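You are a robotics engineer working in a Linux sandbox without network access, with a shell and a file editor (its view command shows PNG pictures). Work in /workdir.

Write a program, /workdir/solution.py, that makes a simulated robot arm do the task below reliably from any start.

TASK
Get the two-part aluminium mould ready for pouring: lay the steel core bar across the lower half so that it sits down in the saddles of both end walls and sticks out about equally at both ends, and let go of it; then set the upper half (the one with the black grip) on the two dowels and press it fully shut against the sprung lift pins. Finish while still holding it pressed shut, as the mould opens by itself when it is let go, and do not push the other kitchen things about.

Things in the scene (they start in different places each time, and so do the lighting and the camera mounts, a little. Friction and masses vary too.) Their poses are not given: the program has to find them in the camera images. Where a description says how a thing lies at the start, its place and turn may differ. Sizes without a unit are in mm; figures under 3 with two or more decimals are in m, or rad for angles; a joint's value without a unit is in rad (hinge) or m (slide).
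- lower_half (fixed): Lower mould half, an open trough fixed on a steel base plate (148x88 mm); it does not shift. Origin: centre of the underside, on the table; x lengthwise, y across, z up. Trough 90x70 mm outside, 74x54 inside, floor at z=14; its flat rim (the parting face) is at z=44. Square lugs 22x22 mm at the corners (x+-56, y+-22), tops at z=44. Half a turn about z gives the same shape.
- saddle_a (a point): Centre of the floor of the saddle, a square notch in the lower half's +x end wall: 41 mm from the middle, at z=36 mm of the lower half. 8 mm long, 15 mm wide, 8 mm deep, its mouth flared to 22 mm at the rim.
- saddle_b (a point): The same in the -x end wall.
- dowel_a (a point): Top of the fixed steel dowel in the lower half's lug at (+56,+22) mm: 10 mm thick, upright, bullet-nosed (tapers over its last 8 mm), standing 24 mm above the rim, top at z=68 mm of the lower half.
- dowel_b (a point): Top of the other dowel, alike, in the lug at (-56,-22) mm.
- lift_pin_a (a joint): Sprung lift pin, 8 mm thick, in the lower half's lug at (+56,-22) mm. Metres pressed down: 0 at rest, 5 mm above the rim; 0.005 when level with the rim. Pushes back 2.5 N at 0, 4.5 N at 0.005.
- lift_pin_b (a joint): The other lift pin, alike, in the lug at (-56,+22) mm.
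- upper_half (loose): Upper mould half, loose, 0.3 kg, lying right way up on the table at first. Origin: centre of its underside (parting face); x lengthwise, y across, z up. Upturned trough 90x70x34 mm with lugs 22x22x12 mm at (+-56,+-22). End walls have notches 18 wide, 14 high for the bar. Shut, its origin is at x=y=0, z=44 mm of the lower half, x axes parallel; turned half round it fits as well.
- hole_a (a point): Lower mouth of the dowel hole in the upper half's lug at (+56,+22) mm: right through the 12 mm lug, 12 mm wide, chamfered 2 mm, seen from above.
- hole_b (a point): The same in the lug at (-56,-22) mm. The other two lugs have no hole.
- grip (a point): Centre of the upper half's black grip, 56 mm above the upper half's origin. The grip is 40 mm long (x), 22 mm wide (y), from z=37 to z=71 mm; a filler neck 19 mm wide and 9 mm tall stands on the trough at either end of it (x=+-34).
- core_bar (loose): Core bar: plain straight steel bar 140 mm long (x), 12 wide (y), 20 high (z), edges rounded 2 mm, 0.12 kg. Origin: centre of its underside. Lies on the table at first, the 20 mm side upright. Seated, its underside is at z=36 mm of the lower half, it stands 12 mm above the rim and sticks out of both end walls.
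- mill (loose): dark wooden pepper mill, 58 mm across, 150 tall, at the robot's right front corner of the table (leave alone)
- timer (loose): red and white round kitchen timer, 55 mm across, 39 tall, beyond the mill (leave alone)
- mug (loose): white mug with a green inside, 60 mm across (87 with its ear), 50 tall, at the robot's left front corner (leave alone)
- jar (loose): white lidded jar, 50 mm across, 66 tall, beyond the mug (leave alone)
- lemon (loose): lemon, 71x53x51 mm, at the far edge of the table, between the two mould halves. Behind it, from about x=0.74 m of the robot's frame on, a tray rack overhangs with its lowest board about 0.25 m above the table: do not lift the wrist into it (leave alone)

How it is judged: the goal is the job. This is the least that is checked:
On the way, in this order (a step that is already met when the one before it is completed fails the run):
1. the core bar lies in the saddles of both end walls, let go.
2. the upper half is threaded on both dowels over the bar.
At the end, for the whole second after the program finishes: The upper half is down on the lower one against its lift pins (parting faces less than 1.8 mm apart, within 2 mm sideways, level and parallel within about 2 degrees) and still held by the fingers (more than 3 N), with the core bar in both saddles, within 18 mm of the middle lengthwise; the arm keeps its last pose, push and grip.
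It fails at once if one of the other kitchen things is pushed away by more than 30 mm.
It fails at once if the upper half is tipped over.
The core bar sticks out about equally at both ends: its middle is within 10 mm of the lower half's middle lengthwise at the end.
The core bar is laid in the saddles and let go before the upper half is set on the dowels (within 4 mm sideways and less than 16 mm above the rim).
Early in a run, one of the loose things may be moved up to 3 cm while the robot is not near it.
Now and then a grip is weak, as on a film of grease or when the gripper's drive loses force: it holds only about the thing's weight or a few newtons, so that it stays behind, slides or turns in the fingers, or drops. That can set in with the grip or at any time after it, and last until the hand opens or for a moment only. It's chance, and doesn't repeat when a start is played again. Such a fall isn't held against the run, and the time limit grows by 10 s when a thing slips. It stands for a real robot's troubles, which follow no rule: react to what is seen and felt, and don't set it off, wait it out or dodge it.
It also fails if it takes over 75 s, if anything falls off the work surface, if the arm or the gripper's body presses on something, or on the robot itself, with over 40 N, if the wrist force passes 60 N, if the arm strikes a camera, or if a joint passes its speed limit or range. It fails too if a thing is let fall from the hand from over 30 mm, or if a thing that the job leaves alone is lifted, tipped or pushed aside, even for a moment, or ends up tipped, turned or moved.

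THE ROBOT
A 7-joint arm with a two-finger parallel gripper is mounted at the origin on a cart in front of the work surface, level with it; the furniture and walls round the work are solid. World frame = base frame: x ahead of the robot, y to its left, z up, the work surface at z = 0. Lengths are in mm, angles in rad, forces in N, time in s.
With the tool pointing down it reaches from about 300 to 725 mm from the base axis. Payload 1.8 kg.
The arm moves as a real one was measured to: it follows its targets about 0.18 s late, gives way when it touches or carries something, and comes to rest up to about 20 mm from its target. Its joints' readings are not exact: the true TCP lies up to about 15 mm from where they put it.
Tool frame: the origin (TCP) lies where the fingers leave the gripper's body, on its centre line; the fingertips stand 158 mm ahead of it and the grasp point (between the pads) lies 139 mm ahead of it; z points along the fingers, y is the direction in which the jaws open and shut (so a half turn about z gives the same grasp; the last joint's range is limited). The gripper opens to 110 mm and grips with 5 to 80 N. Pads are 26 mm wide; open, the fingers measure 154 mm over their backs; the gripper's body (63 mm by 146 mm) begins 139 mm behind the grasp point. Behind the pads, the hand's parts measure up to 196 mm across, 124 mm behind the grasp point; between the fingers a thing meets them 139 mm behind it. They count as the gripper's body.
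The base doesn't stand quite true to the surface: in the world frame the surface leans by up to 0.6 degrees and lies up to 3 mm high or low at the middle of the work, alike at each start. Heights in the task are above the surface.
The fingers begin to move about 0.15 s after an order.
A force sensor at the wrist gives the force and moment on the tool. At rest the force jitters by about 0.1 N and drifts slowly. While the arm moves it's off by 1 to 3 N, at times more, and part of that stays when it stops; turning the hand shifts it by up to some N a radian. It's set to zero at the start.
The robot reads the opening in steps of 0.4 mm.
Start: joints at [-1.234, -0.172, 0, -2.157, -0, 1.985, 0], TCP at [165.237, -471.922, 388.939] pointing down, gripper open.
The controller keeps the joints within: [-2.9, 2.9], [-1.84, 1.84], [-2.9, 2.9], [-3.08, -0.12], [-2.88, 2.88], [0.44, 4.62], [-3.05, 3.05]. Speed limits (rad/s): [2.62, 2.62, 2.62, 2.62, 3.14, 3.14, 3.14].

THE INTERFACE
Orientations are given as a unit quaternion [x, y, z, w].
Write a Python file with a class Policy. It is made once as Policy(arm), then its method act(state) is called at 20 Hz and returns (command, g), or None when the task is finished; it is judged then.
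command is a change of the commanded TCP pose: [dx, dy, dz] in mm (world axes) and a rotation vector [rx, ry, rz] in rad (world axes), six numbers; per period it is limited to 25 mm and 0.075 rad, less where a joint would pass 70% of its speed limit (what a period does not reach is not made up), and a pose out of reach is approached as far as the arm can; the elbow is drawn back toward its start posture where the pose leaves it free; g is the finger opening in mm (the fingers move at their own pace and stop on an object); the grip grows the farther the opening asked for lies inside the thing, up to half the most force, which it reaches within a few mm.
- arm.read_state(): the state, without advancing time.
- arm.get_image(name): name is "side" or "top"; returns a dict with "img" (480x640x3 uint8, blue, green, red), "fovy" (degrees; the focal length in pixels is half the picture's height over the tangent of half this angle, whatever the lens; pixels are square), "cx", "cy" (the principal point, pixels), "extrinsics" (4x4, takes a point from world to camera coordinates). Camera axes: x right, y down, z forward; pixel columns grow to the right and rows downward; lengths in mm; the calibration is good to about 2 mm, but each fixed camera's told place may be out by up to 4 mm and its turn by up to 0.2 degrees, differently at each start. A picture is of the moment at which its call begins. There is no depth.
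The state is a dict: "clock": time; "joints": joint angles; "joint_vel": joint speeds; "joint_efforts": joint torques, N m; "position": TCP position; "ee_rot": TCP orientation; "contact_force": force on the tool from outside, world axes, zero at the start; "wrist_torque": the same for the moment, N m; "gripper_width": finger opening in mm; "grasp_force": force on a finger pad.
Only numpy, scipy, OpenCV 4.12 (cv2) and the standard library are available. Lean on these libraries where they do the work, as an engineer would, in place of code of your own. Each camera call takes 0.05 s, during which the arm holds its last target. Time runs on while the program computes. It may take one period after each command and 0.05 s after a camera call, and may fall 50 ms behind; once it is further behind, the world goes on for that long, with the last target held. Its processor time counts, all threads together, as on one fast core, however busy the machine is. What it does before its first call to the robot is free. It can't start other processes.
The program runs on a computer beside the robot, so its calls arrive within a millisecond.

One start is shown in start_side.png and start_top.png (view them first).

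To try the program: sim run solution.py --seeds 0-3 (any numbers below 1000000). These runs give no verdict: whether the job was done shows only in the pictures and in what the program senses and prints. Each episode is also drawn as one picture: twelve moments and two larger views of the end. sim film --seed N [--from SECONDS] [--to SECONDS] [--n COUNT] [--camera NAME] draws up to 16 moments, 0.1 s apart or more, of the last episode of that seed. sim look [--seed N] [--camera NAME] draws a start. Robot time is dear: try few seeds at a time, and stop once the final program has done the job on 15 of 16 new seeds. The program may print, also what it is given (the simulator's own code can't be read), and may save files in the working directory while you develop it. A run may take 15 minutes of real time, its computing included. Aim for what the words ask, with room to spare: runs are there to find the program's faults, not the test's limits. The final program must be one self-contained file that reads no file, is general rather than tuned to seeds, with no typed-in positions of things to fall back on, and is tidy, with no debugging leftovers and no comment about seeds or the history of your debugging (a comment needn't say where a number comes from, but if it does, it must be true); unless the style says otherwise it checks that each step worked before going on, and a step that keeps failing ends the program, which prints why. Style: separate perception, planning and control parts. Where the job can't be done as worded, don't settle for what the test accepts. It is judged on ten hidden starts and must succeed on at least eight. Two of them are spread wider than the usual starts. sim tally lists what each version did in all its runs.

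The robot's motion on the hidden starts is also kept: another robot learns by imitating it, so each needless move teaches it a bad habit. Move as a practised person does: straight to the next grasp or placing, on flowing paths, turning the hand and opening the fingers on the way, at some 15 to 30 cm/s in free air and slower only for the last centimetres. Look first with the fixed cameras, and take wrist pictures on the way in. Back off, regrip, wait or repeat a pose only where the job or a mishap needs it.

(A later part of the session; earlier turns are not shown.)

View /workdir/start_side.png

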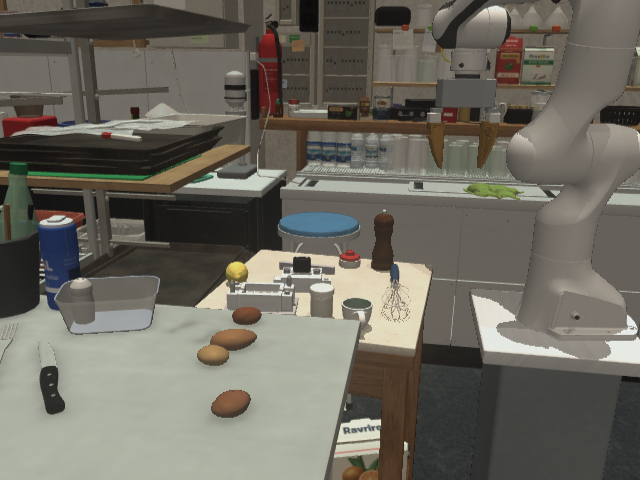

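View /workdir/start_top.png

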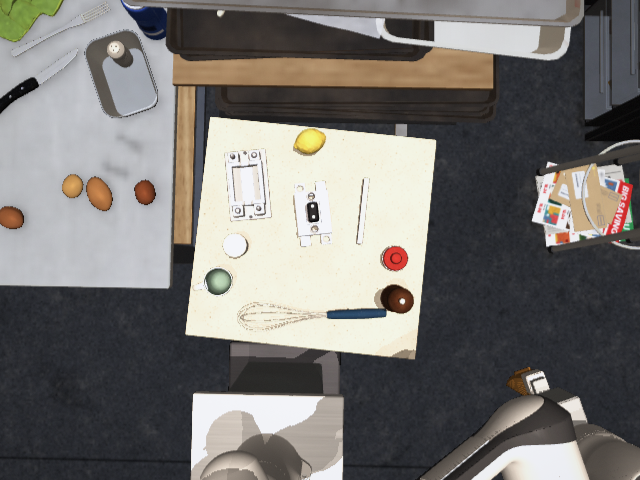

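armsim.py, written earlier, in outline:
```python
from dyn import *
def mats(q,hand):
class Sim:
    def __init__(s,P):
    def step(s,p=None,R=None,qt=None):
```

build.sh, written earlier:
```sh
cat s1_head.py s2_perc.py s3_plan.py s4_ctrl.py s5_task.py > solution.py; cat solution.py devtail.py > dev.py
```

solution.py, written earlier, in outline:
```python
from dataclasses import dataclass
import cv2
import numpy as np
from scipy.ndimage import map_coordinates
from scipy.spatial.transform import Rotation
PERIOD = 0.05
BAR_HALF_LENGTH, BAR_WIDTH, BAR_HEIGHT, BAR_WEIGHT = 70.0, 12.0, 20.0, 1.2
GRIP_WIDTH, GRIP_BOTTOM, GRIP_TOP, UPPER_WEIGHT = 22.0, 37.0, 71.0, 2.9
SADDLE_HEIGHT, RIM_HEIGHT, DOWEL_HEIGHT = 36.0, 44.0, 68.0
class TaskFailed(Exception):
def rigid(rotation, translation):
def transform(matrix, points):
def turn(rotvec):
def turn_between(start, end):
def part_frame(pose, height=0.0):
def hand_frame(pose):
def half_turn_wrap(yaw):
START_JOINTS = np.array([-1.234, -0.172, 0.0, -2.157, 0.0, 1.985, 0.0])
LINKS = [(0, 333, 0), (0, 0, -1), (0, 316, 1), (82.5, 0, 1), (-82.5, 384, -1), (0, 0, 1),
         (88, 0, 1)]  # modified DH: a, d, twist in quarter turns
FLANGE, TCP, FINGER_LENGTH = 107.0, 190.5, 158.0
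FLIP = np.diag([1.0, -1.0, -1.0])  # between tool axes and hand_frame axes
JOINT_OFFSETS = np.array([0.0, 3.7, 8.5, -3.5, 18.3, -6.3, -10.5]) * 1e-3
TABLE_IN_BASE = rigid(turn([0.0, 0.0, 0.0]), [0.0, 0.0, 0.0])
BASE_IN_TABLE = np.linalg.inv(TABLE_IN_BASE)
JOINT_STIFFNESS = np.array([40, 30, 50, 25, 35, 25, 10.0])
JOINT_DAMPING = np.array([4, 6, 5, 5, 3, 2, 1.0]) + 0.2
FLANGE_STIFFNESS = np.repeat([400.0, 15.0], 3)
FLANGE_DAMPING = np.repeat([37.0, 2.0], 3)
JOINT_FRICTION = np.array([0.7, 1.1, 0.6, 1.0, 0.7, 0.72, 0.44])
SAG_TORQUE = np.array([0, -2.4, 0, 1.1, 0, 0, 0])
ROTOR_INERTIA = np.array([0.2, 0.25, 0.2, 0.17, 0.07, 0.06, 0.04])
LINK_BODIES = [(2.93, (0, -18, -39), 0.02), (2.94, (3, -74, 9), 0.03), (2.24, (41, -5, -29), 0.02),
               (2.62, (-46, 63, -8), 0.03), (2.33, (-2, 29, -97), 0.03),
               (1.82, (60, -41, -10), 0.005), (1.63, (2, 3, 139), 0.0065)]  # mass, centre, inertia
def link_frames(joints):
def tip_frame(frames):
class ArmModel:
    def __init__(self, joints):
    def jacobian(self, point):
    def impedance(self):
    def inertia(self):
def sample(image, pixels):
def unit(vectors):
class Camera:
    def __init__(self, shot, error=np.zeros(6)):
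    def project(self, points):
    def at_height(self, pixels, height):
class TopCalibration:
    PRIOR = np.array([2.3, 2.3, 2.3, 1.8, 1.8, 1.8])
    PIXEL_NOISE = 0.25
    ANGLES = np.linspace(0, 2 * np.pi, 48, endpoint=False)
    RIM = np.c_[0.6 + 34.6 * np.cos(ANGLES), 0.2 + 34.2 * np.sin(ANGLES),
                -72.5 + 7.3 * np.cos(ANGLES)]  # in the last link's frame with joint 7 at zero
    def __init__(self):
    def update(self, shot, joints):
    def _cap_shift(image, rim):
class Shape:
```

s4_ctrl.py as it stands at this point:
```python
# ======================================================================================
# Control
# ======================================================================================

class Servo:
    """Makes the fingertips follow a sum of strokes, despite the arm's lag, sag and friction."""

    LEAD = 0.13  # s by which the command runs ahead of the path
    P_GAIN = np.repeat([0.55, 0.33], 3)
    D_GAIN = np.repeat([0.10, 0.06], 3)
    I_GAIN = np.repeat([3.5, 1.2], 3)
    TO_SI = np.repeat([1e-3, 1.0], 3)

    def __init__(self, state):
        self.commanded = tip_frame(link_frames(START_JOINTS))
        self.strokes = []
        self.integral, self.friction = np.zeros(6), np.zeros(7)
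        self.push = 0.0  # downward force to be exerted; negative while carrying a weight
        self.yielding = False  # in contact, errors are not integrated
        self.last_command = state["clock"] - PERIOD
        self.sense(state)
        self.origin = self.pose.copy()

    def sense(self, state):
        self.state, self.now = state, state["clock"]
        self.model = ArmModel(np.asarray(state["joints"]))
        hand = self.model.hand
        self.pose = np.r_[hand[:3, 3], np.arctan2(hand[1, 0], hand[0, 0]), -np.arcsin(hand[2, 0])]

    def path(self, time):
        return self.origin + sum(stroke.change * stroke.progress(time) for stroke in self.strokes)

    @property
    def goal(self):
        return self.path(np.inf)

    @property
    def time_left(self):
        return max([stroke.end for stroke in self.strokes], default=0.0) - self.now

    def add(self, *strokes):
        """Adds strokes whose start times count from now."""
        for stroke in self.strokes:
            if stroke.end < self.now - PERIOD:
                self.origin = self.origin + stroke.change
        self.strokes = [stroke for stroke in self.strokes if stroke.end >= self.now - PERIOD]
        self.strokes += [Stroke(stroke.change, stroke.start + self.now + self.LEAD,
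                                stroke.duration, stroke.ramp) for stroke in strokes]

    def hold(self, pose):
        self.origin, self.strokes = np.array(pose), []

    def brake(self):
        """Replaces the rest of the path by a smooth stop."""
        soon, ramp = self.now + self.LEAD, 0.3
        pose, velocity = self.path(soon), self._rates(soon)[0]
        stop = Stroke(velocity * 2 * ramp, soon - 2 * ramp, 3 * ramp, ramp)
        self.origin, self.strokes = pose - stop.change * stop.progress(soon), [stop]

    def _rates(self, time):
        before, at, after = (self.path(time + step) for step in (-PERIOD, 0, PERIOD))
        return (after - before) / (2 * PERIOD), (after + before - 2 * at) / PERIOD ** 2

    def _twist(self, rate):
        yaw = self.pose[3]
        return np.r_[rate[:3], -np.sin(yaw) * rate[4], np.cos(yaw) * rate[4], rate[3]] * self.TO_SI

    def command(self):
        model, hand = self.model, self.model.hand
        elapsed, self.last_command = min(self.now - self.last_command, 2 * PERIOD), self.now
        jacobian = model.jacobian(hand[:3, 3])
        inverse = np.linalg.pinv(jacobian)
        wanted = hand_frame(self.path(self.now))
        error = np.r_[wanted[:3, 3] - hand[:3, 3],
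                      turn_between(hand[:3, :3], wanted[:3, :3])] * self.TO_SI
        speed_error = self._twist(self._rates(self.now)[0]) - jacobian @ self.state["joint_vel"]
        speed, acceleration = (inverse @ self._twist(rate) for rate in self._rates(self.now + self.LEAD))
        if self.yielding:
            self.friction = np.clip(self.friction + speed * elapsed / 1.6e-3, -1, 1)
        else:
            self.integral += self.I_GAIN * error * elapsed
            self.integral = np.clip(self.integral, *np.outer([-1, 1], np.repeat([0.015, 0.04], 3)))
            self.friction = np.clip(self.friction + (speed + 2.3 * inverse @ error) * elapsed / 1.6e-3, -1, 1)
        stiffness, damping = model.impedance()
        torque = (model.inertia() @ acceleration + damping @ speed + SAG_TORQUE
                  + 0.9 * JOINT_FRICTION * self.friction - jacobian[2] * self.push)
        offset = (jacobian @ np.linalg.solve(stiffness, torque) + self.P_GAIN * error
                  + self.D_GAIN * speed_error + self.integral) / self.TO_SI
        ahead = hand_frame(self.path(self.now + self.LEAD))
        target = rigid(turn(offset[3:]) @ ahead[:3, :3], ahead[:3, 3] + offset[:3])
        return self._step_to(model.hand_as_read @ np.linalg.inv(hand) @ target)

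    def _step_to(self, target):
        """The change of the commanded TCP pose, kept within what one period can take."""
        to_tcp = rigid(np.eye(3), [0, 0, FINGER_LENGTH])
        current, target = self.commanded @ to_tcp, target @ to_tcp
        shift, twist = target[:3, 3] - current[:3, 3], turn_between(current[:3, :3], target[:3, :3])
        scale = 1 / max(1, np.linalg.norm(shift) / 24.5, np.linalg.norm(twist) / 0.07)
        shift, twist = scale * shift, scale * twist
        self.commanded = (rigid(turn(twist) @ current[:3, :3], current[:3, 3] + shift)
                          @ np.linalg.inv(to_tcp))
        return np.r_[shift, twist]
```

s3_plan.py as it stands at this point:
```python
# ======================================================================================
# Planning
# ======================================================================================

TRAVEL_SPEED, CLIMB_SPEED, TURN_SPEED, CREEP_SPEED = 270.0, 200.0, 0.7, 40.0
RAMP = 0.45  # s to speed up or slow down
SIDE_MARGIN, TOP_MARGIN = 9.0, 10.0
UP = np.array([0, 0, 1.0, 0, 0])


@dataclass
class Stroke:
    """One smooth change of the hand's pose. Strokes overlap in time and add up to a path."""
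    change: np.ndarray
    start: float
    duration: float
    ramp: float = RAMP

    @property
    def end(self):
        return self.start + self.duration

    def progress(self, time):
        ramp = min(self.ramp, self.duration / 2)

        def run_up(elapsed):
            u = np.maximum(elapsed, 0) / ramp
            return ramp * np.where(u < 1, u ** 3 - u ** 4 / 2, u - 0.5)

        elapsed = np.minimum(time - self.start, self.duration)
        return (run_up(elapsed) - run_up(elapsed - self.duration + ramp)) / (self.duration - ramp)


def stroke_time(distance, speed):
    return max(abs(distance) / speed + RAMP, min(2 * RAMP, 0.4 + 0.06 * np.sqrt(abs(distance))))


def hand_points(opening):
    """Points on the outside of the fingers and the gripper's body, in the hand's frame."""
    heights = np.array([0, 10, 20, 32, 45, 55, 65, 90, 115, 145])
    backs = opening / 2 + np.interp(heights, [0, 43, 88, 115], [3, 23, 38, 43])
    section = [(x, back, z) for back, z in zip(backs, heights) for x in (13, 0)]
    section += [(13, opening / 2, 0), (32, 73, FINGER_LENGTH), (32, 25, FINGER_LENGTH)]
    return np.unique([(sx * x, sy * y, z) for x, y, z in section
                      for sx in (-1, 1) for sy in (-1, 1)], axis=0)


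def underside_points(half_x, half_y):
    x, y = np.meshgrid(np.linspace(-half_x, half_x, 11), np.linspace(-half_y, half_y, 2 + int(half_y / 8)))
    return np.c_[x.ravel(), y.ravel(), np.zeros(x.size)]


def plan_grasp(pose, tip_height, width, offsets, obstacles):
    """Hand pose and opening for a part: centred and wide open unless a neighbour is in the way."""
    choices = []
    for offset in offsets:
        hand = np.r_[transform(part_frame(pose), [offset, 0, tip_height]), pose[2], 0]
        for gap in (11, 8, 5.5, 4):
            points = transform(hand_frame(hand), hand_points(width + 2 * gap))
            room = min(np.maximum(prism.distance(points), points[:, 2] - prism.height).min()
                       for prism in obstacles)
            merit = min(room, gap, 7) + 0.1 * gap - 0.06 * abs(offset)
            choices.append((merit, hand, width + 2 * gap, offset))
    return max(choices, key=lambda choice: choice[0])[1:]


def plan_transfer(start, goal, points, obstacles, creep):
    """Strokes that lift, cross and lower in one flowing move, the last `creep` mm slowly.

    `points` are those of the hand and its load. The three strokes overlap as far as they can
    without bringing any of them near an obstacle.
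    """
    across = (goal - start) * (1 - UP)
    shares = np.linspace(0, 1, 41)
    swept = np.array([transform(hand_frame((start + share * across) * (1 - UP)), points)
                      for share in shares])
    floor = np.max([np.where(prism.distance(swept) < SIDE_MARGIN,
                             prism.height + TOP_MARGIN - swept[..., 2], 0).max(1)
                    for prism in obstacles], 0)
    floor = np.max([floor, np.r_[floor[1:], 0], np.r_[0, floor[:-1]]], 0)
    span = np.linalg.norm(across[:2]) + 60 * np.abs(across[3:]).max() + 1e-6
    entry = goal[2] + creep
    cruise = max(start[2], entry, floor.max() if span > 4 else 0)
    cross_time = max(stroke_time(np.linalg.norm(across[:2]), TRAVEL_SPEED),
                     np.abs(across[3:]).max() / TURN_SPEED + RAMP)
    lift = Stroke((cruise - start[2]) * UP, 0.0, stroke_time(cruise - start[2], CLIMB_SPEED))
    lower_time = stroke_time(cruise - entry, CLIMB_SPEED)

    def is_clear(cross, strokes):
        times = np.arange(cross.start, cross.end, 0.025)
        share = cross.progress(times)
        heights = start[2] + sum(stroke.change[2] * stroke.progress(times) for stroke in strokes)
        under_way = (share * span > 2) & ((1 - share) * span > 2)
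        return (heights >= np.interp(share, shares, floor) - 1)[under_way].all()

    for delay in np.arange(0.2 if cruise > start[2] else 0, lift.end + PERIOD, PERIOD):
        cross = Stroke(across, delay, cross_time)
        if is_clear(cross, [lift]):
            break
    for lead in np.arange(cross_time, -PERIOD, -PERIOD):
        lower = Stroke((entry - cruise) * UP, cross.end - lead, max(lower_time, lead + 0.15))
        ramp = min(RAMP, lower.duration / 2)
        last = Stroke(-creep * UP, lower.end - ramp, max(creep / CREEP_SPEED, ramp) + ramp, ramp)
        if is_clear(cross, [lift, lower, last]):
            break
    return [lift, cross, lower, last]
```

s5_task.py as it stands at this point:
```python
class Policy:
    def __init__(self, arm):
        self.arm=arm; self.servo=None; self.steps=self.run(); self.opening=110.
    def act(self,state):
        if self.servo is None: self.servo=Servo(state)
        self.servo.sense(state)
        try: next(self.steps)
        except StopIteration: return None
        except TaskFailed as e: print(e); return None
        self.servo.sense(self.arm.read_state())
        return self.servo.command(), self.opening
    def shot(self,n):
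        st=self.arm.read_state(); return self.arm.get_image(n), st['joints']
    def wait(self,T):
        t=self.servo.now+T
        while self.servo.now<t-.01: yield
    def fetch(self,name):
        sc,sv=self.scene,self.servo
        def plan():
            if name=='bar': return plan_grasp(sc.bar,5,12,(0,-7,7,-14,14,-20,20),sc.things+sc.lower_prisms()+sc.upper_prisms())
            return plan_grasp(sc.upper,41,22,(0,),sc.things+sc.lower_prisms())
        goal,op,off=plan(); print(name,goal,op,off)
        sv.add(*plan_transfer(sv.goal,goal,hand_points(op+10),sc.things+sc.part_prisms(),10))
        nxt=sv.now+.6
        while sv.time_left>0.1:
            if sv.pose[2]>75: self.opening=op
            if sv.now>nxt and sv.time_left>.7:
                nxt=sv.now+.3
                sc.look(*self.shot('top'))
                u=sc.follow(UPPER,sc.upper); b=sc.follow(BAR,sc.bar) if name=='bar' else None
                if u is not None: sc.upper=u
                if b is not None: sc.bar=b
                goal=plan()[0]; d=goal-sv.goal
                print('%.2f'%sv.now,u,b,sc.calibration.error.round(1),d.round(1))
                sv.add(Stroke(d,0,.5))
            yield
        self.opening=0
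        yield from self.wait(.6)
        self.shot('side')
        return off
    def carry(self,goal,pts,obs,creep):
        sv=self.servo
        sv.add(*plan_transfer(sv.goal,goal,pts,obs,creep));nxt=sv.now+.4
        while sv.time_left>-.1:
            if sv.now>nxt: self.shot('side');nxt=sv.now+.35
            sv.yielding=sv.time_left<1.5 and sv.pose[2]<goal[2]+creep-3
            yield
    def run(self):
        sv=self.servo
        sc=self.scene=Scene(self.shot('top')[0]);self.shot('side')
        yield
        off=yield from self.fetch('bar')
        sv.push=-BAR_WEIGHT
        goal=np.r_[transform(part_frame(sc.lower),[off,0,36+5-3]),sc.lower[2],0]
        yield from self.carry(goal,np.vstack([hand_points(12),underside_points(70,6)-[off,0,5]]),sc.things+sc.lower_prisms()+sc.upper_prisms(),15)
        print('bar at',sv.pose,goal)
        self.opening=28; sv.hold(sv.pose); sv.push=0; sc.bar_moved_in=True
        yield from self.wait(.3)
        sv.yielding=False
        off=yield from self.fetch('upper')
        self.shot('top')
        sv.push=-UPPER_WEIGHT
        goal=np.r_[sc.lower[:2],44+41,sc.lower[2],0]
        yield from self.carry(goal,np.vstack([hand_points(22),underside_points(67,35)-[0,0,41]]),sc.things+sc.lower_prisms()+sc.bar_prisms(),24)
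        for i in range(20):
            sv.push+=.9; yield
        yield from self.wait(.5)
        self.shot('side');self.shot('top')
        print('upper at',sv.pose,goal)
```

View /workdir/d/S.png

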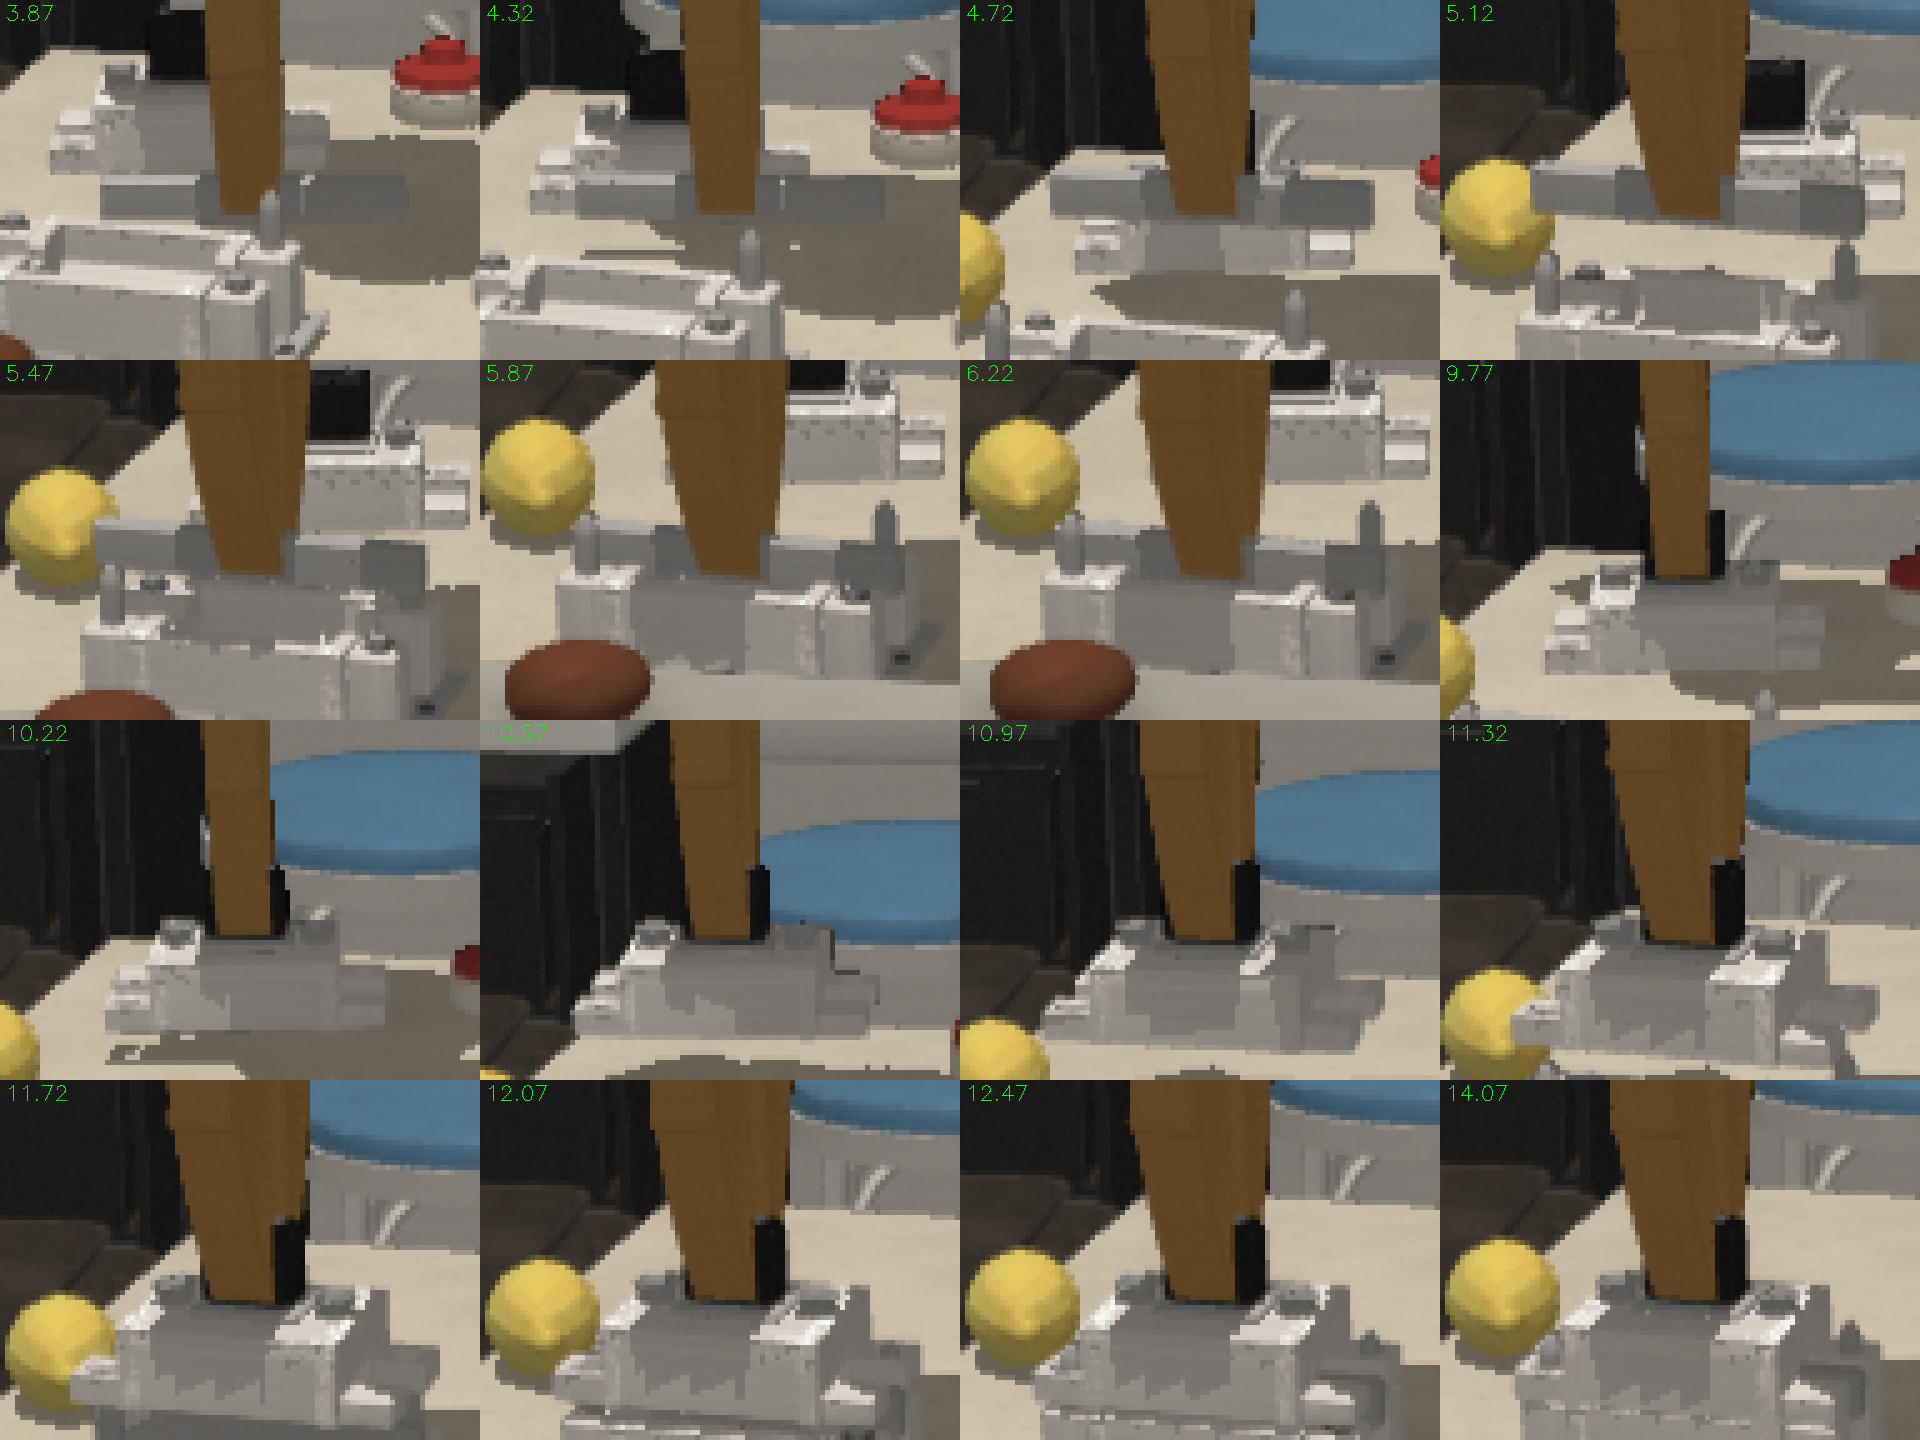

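```bash
cd /workdir; python3 - <<'E'
s=open('s4_ctrl.py').read()
s=s.replace("    def command(self):\n",'''    def command(self, held_for=PERIOD):
        """The next command, which will stay in force for `held_for` seconds."""
        soon = self.now + self.LEAD + (held_for - PERIOD) / 2
''').replace("self._rates(self.now + self.LEAD))","self._rates(soon))").replace("hand_frame(self.path(self.now + self.LEAD))","hand_frame(self.path(soon))")
a=s.index("        if self.yielding:");b=s.index("        stiffness, damping =")
s=s[:a]+'''        sliding = speed
        if not self.yielding:
            self.integral = np.clip(self.integral + self.I_GAIN * error * elapsed,
                                    -self.INTEGRAL_LIMIT, self.INTEGRAL_LIMIT)
            sliding = speed + self.UNSTICK_GAIN * inverse @ error
        self.friction = np.clip(self.friction + sliding * elapsed / self.PRESLIDE, -1, 1)
'''+s[b:]
s=s.replace("    TO_SI =","""    INTEGRAL_LIMIT = np.repeat([0.015, 0.04], 3)
    PRESLIDE = 1.6e-3  # joint travel over which friction changes sides
    UNSTICK_GAIN = 2.3
    FRICTION_SHARE = 0.9
    TO_SI =""").replace("0.9 * JOINT_F","self.FRICTION_SHARE * JOINT_F")
open('s4_ctrl.py','w').write(s)
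E
sh build.sh; cat > tune2.py <<'E'
from armsim import *
import solution as S
from multiprocessing import Pool
PP=np.load('d/P.npy')
def run(g,seed,dl):
    V=S.Servo;V.P_GAIN=np.repeat([g[0],g[0]*g[1]],3);V.D_GAIN=np.repeat([g[2],g[2]*g[1]],3);V.I_GAIN=np.repeat(g[3:5],3);V.PRESLIDE=g[5]*1e-3;V.UNSTICK_GAIN=g[6];V.FRICTION_SHARE=g[7];V.LEAD=g[8]
    P=PP.copy();P[29]+=dl;r=np.random.default_rng(seed);P[:7]*=r.uniform(.85,1.1,7);s=Sim(P);t=0;st=lambda:dict(clock=t,joints=s.q,joint_vel=s.v+r.normal(0,.001,7))
    sv=V(st());p,R,_=fk(Q0);E=[];A=[];W=[];X=[];k=0
    for z in(6,42,40,84):
        goal=np.r_[r.uniform(480,650),r.uniform(-250,120),z,r.uniform(-.4,.4),0]
        sv.add(*S.plan_transfer(sv.goal,goal,S.hand_points(30),[S.Prism.box([550,-60,0],150,250,max(z+10,70)),],20))
        while sv.time_left>-.6:
            sv.sense(st());k+=1;cam=k%7==0 and sv.time_left>.8;c=sv.command(.1 if cam else .05);p=p+c[:3];R=S.turn(c[3:])@R;s.step(p,R);t+=.05
            e=np.r_[(sv.pose-sv.path(sv.now))*[1,1,1,60,60],sv.model.hand[2,1]*60];A.append(e);X.append(sv.model.jacobian(sv.pose[:3])[:3]@s.v*1000 if sv.time_left<-.1 else np.zeros(3))
            if sv.time_left<.7:E.append(e)
            if cam:s.step();t+=.05
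    return np.array(E),np.array(A),np.array(X)
def cost(g,pr=False):
    o=[run(g,sd,dl) for sd,dl in((0,0),(1,.01),(2,-.005),(3,.005),(4,0),(5,0))];E,A,X=[np.vstack([a[i] for a in o]) for i in range(3)];rms=lambda a:np.sqrt((a**2).mean(0))
    c=rms(E)@[1,1.5,.7,1.5,1,1]+.25*rms(A)[:3].sum()+.25*rms(X).sum()
    if pr:print(np.round(g,3),rms(E),abs(E).max(0),rms(A)[:3],rms(X),round(c,2),flush=True)
    return c
if __name__=='__main__':
    m=np.array([.55,.6,.1,3.5,1.2,1.6,2.3,.9,.13]);cost(m,True);m[5:7]=2,1.2;sd=np.array([.15,.2,.02,1,.5,.7,.6,.1,.008]);rng=np.random.default_rng(0)
    with Pool(4) as pl:
        for it in range(7):
            G=abs(m+sd*rng.normal(size=(32,9)));c=np.array(pl.map(cost,G));b=G[c.argsort()[:8]];m=b.mean(0);sd=.6*b.std(0)+.4*sd;cost(m,True)
E
sed -i 's/= 270.0, 200.0, 0.7, 40.0/= 255.0, 180.0, 0.7, 40.0/' s3_plan.py; sh build.sh; OMP_NUM_THREADS=1 timeout 3000 python3 tune2.py
```

```text
[0.55 0.6  0.1  3.5  1.2  1.6  2.3  0.9  0.13] [0.456 0.734 0.547 0.158 0.083 0.137] [1.901 2.907 2.892 0.637 0.333 0.554] [0.929 1.095 0.787] [0.619 3.331 1.523] 4.47
[0.535 0.744 0.091 3.775 1.312 2.209 0.865 0.897 0.127] [0.437 0.644 0.499 0.151 0.085 0.15 ] [2.154 2.276 2.602 0.532 0.305 0.577] [0.957 0.993 0.848] [0.374 1.224 0.639] 3.47
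[0.575 0.768 0.096 4.132 1.28  2.078 0.614 0.896 0.129] [0.41  0.622 0.496 0.162 0.084 0.155] [2.062 2.432 2.529 0.566 0.3   0.582] [0.984 1.032 0.872] [0.36  1.093 0.604] 3.41
[0.614 0.739 0.1   4.054 1.468 1.606 0.403 0.905 0.128] [0.396 0.621 0.498 0.159 0.082 0.159] [1.892 2.516 2.544 0.562 0.3   0.593] [0.961 1.033 0.854] [0.357 1.027 0.605] 3.37
[0.619 0.744 0.1   4.201 1.472 1.432 0.375 0.914 0.127] [0.385 0.612 0.501 0.153 0.08  0.158] [1.871 2.426 2.58  0.555 0.3   0.595] [0.944 1.01  0.855] [0.369 1.055 0.618] 3.33
[0.625 0.796 0.101 4.283 1.659 1.137 0.291 0.928 0.125] [0.379 0.61  0.509 0.142 0.077 0.158] [1.899 2.257 2.644 0.548 0.295 0.59 ] [0.919 0.988 0.84 ] [0.382 1.062 0.639] 3.3
[0.626 0.819 0.097 4.388 1.94  1.128 0.287 0.916 0.124] [0.373 0.601 0.51  0.135 0.076 0.155] [1.876 2.17  2.646 0.542 0.288 0.58 ] [0.925 0.974 0.843] [0.376 1.092 0.645] 3.28
[0.646 0.823 0.097 4.377 2.015 1.184 0.244 0.902 0.124] [0.365 0.603 0.519 0.138 0.077 0.158] [1.929 2.193 2.657 0.56  0.283 0.576] [0.936 0.97  0.847] [0.362 1.039 0.64 ] 3.27
```

```bash
cd /workdir; python3 - <<'E'
s=open('s4_ctrl.py').read()
s=s.replace("LEAD = 0.13 ","LEAD = 0.126 ").replace("[0.55, 0.33]","[0.6, 0.45]").replace("[0.10, 0.06]","[0.098, 0.075]").replace("[3.5, 1.2]","[4.1, 1.6]").replace("1.6e-3","1.4e-3").replace("    UNSTICK_GAIN = 2.3\n","")
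s=s.replace("        sliding = speed\n","").replace("            sliding = speed + self.UNSTICK_GAIN * inverse @ error\n","").replace("sliding * elapsed","speed * elapsed")
open('s4_ctrl.py','w').write(s)
s=open('s5_task.py').read()
s=s.replace("self.servo.command()","self.servo.command(self.held)").replace("self.opening=110.","self.opening=110.;self.held=.05")
s=s.replace("    def wait(","    def pic(self,n):\n        self.held=.1\n        yield\n        self.held=.05\n        return self.shot(n)\n    def wait(")
s=s.replace("sc.look(*self.shot('top'))","sc.look(*(yield from self.pic('top')))").replace("if sv.now>nxt: self.shot('side');nxt=sv.now+.35","if sv.now>nxt: yield from self.pic('side');nxt=sv.now+.25")
s=s.replace("                print('%.2f'%sv.now,u,b,sc.calibration.error.round(1),d.round(1))\n","                if abs(d).max()>4:print('MOVED %.2f'%sv.now,u,b,d.round(1))\n").replace("sc.part_prisms(),10)","sc.part_prisms(),16)")
open('s5_task.py','w').write(s)
E
sh build.sh; sim run dev.py --seeds 1-10
```

```text
seed 1: ran (16.17 s, 0.07 s of it while the program computed)
  peaks (forces smoothed over 0.04 s; joint_speed as a share of its limit): {'wrist_N': 14.32, 'joint_speed': 0.35}
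  printed:
    bar [537.87 -75.22   5.    -0.18   0.  ] 34 0
    MOVED 0.93 [610.59  86.35   0.07] [540.67 -80.47  -0.17] [ 2.8 -5.2 -0.   0.   0. ]
    bar at [ 590.22 -196.83   40.49    0.27    0.  ] [ 589.23 -196.62   38.      0.27    0.  ]
    upper [610.69  87.48  41.     0.07   0.  ] 44 0
    upper at [ 589.7  -196.04   83.18    0.26   -0.  ] [ 589.22 -196.45   85.      0.27    0.  ]
    log r2
seed 2: ran (15.45 s)
  peaks (forces smoothed over 0.04 s; joint_speed as a share of its limit): {'wrist_N': 17.36, 'joint_speed': 0.39}
  printed:
    bar [520.21 -70.65   5.     0.19   0.  ] 34 0
    bar at [562.93  59.12  40.92  -0.24  -0.  ] [562.    59.72  38.    -0.24   0.  ]
    upper [ 619.26 -158.19   41.      0.03    0.  ] 44 0
    upper at [560.95  58.35  84.47  -0.24  -0.  ] [561.62  58.87  85.    -0.24   0.  ]
    log r4
seed 3: ran (15.7 s)
  peaks (forces smoothed over 0.04 s; joint_speed as a share of its limit): {'wrist_N': 14.23, 'joint_speed': 0.34}
  printed:
    bar [459.44 -16.21   5.     0.2    0.  ] 34 0
    bar at [ 612.4  -197.23   41.44    0.05    0.  ] [ 611.69 -196.92   38.      0.05    0.  ]
    upper [652.3   26.94  41.    -0.01   0.  ] 44 0
    upper at [ 611.33 -196.51   83.06    0.05    0.  ] [ 611.59 -196.81   85.      0.05    0.  ]
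    log r1
seed 4: ran (16.12 s, 0.07 s of it while the program computed)
  peaks (forces smoothed over 0.04 s; joint_speed as a share of its limit): {'wrist_N': 19.42, 'joint_speed': 0.36}
  printed:
    bar [526.77 -13.55   5.     0.07   0.  ] 34 0
    MOVED 1.27 [ 577.11 -213.89   -0.14] [531.21 -17.77   0.07] [ 4.4 -4.2  0.   0.   0. ]
    bar at [615.14  70.98  41.02  -0.25  -0.  ] [613.98  72.06  38.    -0.25   0.  ]
    upper [ 577.48 -211.     41.     -0.14    0.  ] 44 0
    upper at [613.88  71.    85.67  -0.25  -0.  ] [614.    72.44  85.    -0.25   0.  ]
    log r3
seed 5: ran (16.0 s, 0.05 s of it while the program computed)
  peaks (forces smoothed over 0.04 s; joint_speed as a share of its limit): {'wrist_N': 14.85, 'joint_speed': 0.35}
  printed:
    bar [542.06 -54.5    5.     0.06   0.  ] 34 0
    MOVED 2.25 [627.4   46.19  -0.58] [560.78 -69.24   0.07] [ 17.7 -13.5  -0.    0.    0. ]
    bar at [ 588.69 -218.23   39.78   -0.12    0.  ] [ 588.13 -218.04   38.     -0.13    0.  ]
    upper [627.41  47.13  41.    -0.58   0.  ] 44 0
    upper at [ 588.34 -218.1    82.84   -0.13    0.  ] [ 588.33 -217.84   85.     -0.13    0.  ]
    log r6
seed 6: ran (15.91 s, 0.06 s of it while the program computed)
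  peaks (forces smoothed over 0.04 s; joint_speed as a share of its limit): {'wrist_N': 15.19, 'joint_speed': 0.25}
  printed:
    bar [ 535.65 -179.08    5.     -0.05    0.  ] 34 0
    bar at [480.43 -22.38  39.9   -0.07  -0.  ] [479.51 -22.26  38.    -0.07   0.  ]
    upper [ 516.67 -254.3    41.     -0.04    0.  ] 44 0
    upper at [480.14 -21.98  84.8   -0.07   0.  ] [479.54 -22.15  85.    -0.07   0.  ]
    log r5
seed 7: ran (14.76 s, 0.06 s of it while the program computed)
  peaks (forces smoothed over 0.04 s; joint_speed as a share of its limit): {'wrist_N': 6.65, 'joint_speed': 0.23}
  printed:
    bar [ 507.99 -173.26    5.     -0.38    0.  ] 34 0
    bar at [520.36 -89.09  40.9   -0.16  -0.  ] [519.03 -88.02  38.    -0.16   0.  ]
    upper [623.13  47.87  41.     0.09   0.  ] 44 0
    upper at [509.52 -86.79  63.94  -0.16   0.03] [519.19 -87.88  85.    -0.16   0.  ]
    log r7
seed 8: ran (16.01 s, 0.06 s of it while the program computed)
  peaks (forces smoothed over 0.04 s; joint_speed as a share of its limit): {'wrist_N': 19.33, 'joint_speed': 0.31}
  printed:
    bar [527.73  11.3    5.    -0.06   0.  ] 34 0
    MOVED 0.91 [ 596.82 -154.89   -0.35] [530.34  18.49  -0.06] [ 2.6  7.2 -0.  -0.   0. ]
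    bar at [596.68  91.41  41.24  -0.07  -0.  ] [595.    92.47  38.    -0.08   0.  ]
    upper [ 595.5  -154.87   41.     -0.35    0.  ] 44 0
    upper at [595.26  90.61  85.1   -0.08  -0.  ] [595.1   91.5   85.    -0.08   0.  ]
    log r9
seed 9: ran (15.31 s, 0.06 s of it while the program computed)
  peaks (forces smoothed over 0.04 s; joint_speed as a share of its limit): {'wrist_N': 14.58, 'joint_speed': 0.35}
  printed:
    bar [461.48   2.67   5.    -0.34   0.  ] 34 0
    MOVED 0.91 [628.06  52.62   0.36] [448.34  22.41  -0.35] [ 5.7 13.  -0.  -0.   0. ]
    bar at [ 544.62 -122.08   40.67    0.16    0.  ] [ 543.96 -122.22   38.      0.17    0.  ]
    upper [622.83  51.52  41.     0.36   0.  ] 44 0
    upper at [ 544.66 -122.35   82.78    0.16   -0.  ] [ 544.08 -121.86   85.      0.17    0.  ]
    log r10
seed 10: ran (15.35 s, 0.05 s of it while the program computed)
  peaks (forces smoothed over 0.04 s; joint_speed as a share of its limit): {'wrist_N': 17.75, 'joint_speed': 0.27}
  printed:
    bar [501.3  -59.16   5.    -0.24   0.  ] 34 0
    bar at [590.18   9.32  41.53  -0.21  -0.  ] [588.49  10.51  38.    -0.21   0.  ]
    upper [ 545.86 -193.41   41.      0.01    0.  ] 44 0
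    MOVED 7.45 [ 531.88 -182.93    0.  ] None [-14.   10.5   0.   -0.    0. ]
    upper at [587.89   8.65  85.53  -0.21  -0.  ] [588.3   10.64  85.    -0.21   0.  ]
    log r8
seed 1 drawn, picture: /workdir/pics/film_32_1.png
seed 2 drawn, picture: /workdir/pics/film_32_2.png
seed 3 drawn, picture: /workdir/pics/film_32_3.png
seed 4 drawn, picture: /workdir/pics/film_32_4.png
seed 5 drawn, picture: /workdir/pics/film_32_5.png
seed 6 drawn, picture: /workdir/pics/film_32_6.png
seed 7 drawn, picture: /workdir/pics/film_32_7.png
seed 8 drawn, picture: /workdir/pics/film_32_8.png
seed 9 drawn, picture: /workdir/pics/film_32_9.png
seed 10 drawn, picture: /workdir/pics/film_32_10.png
10 run
```

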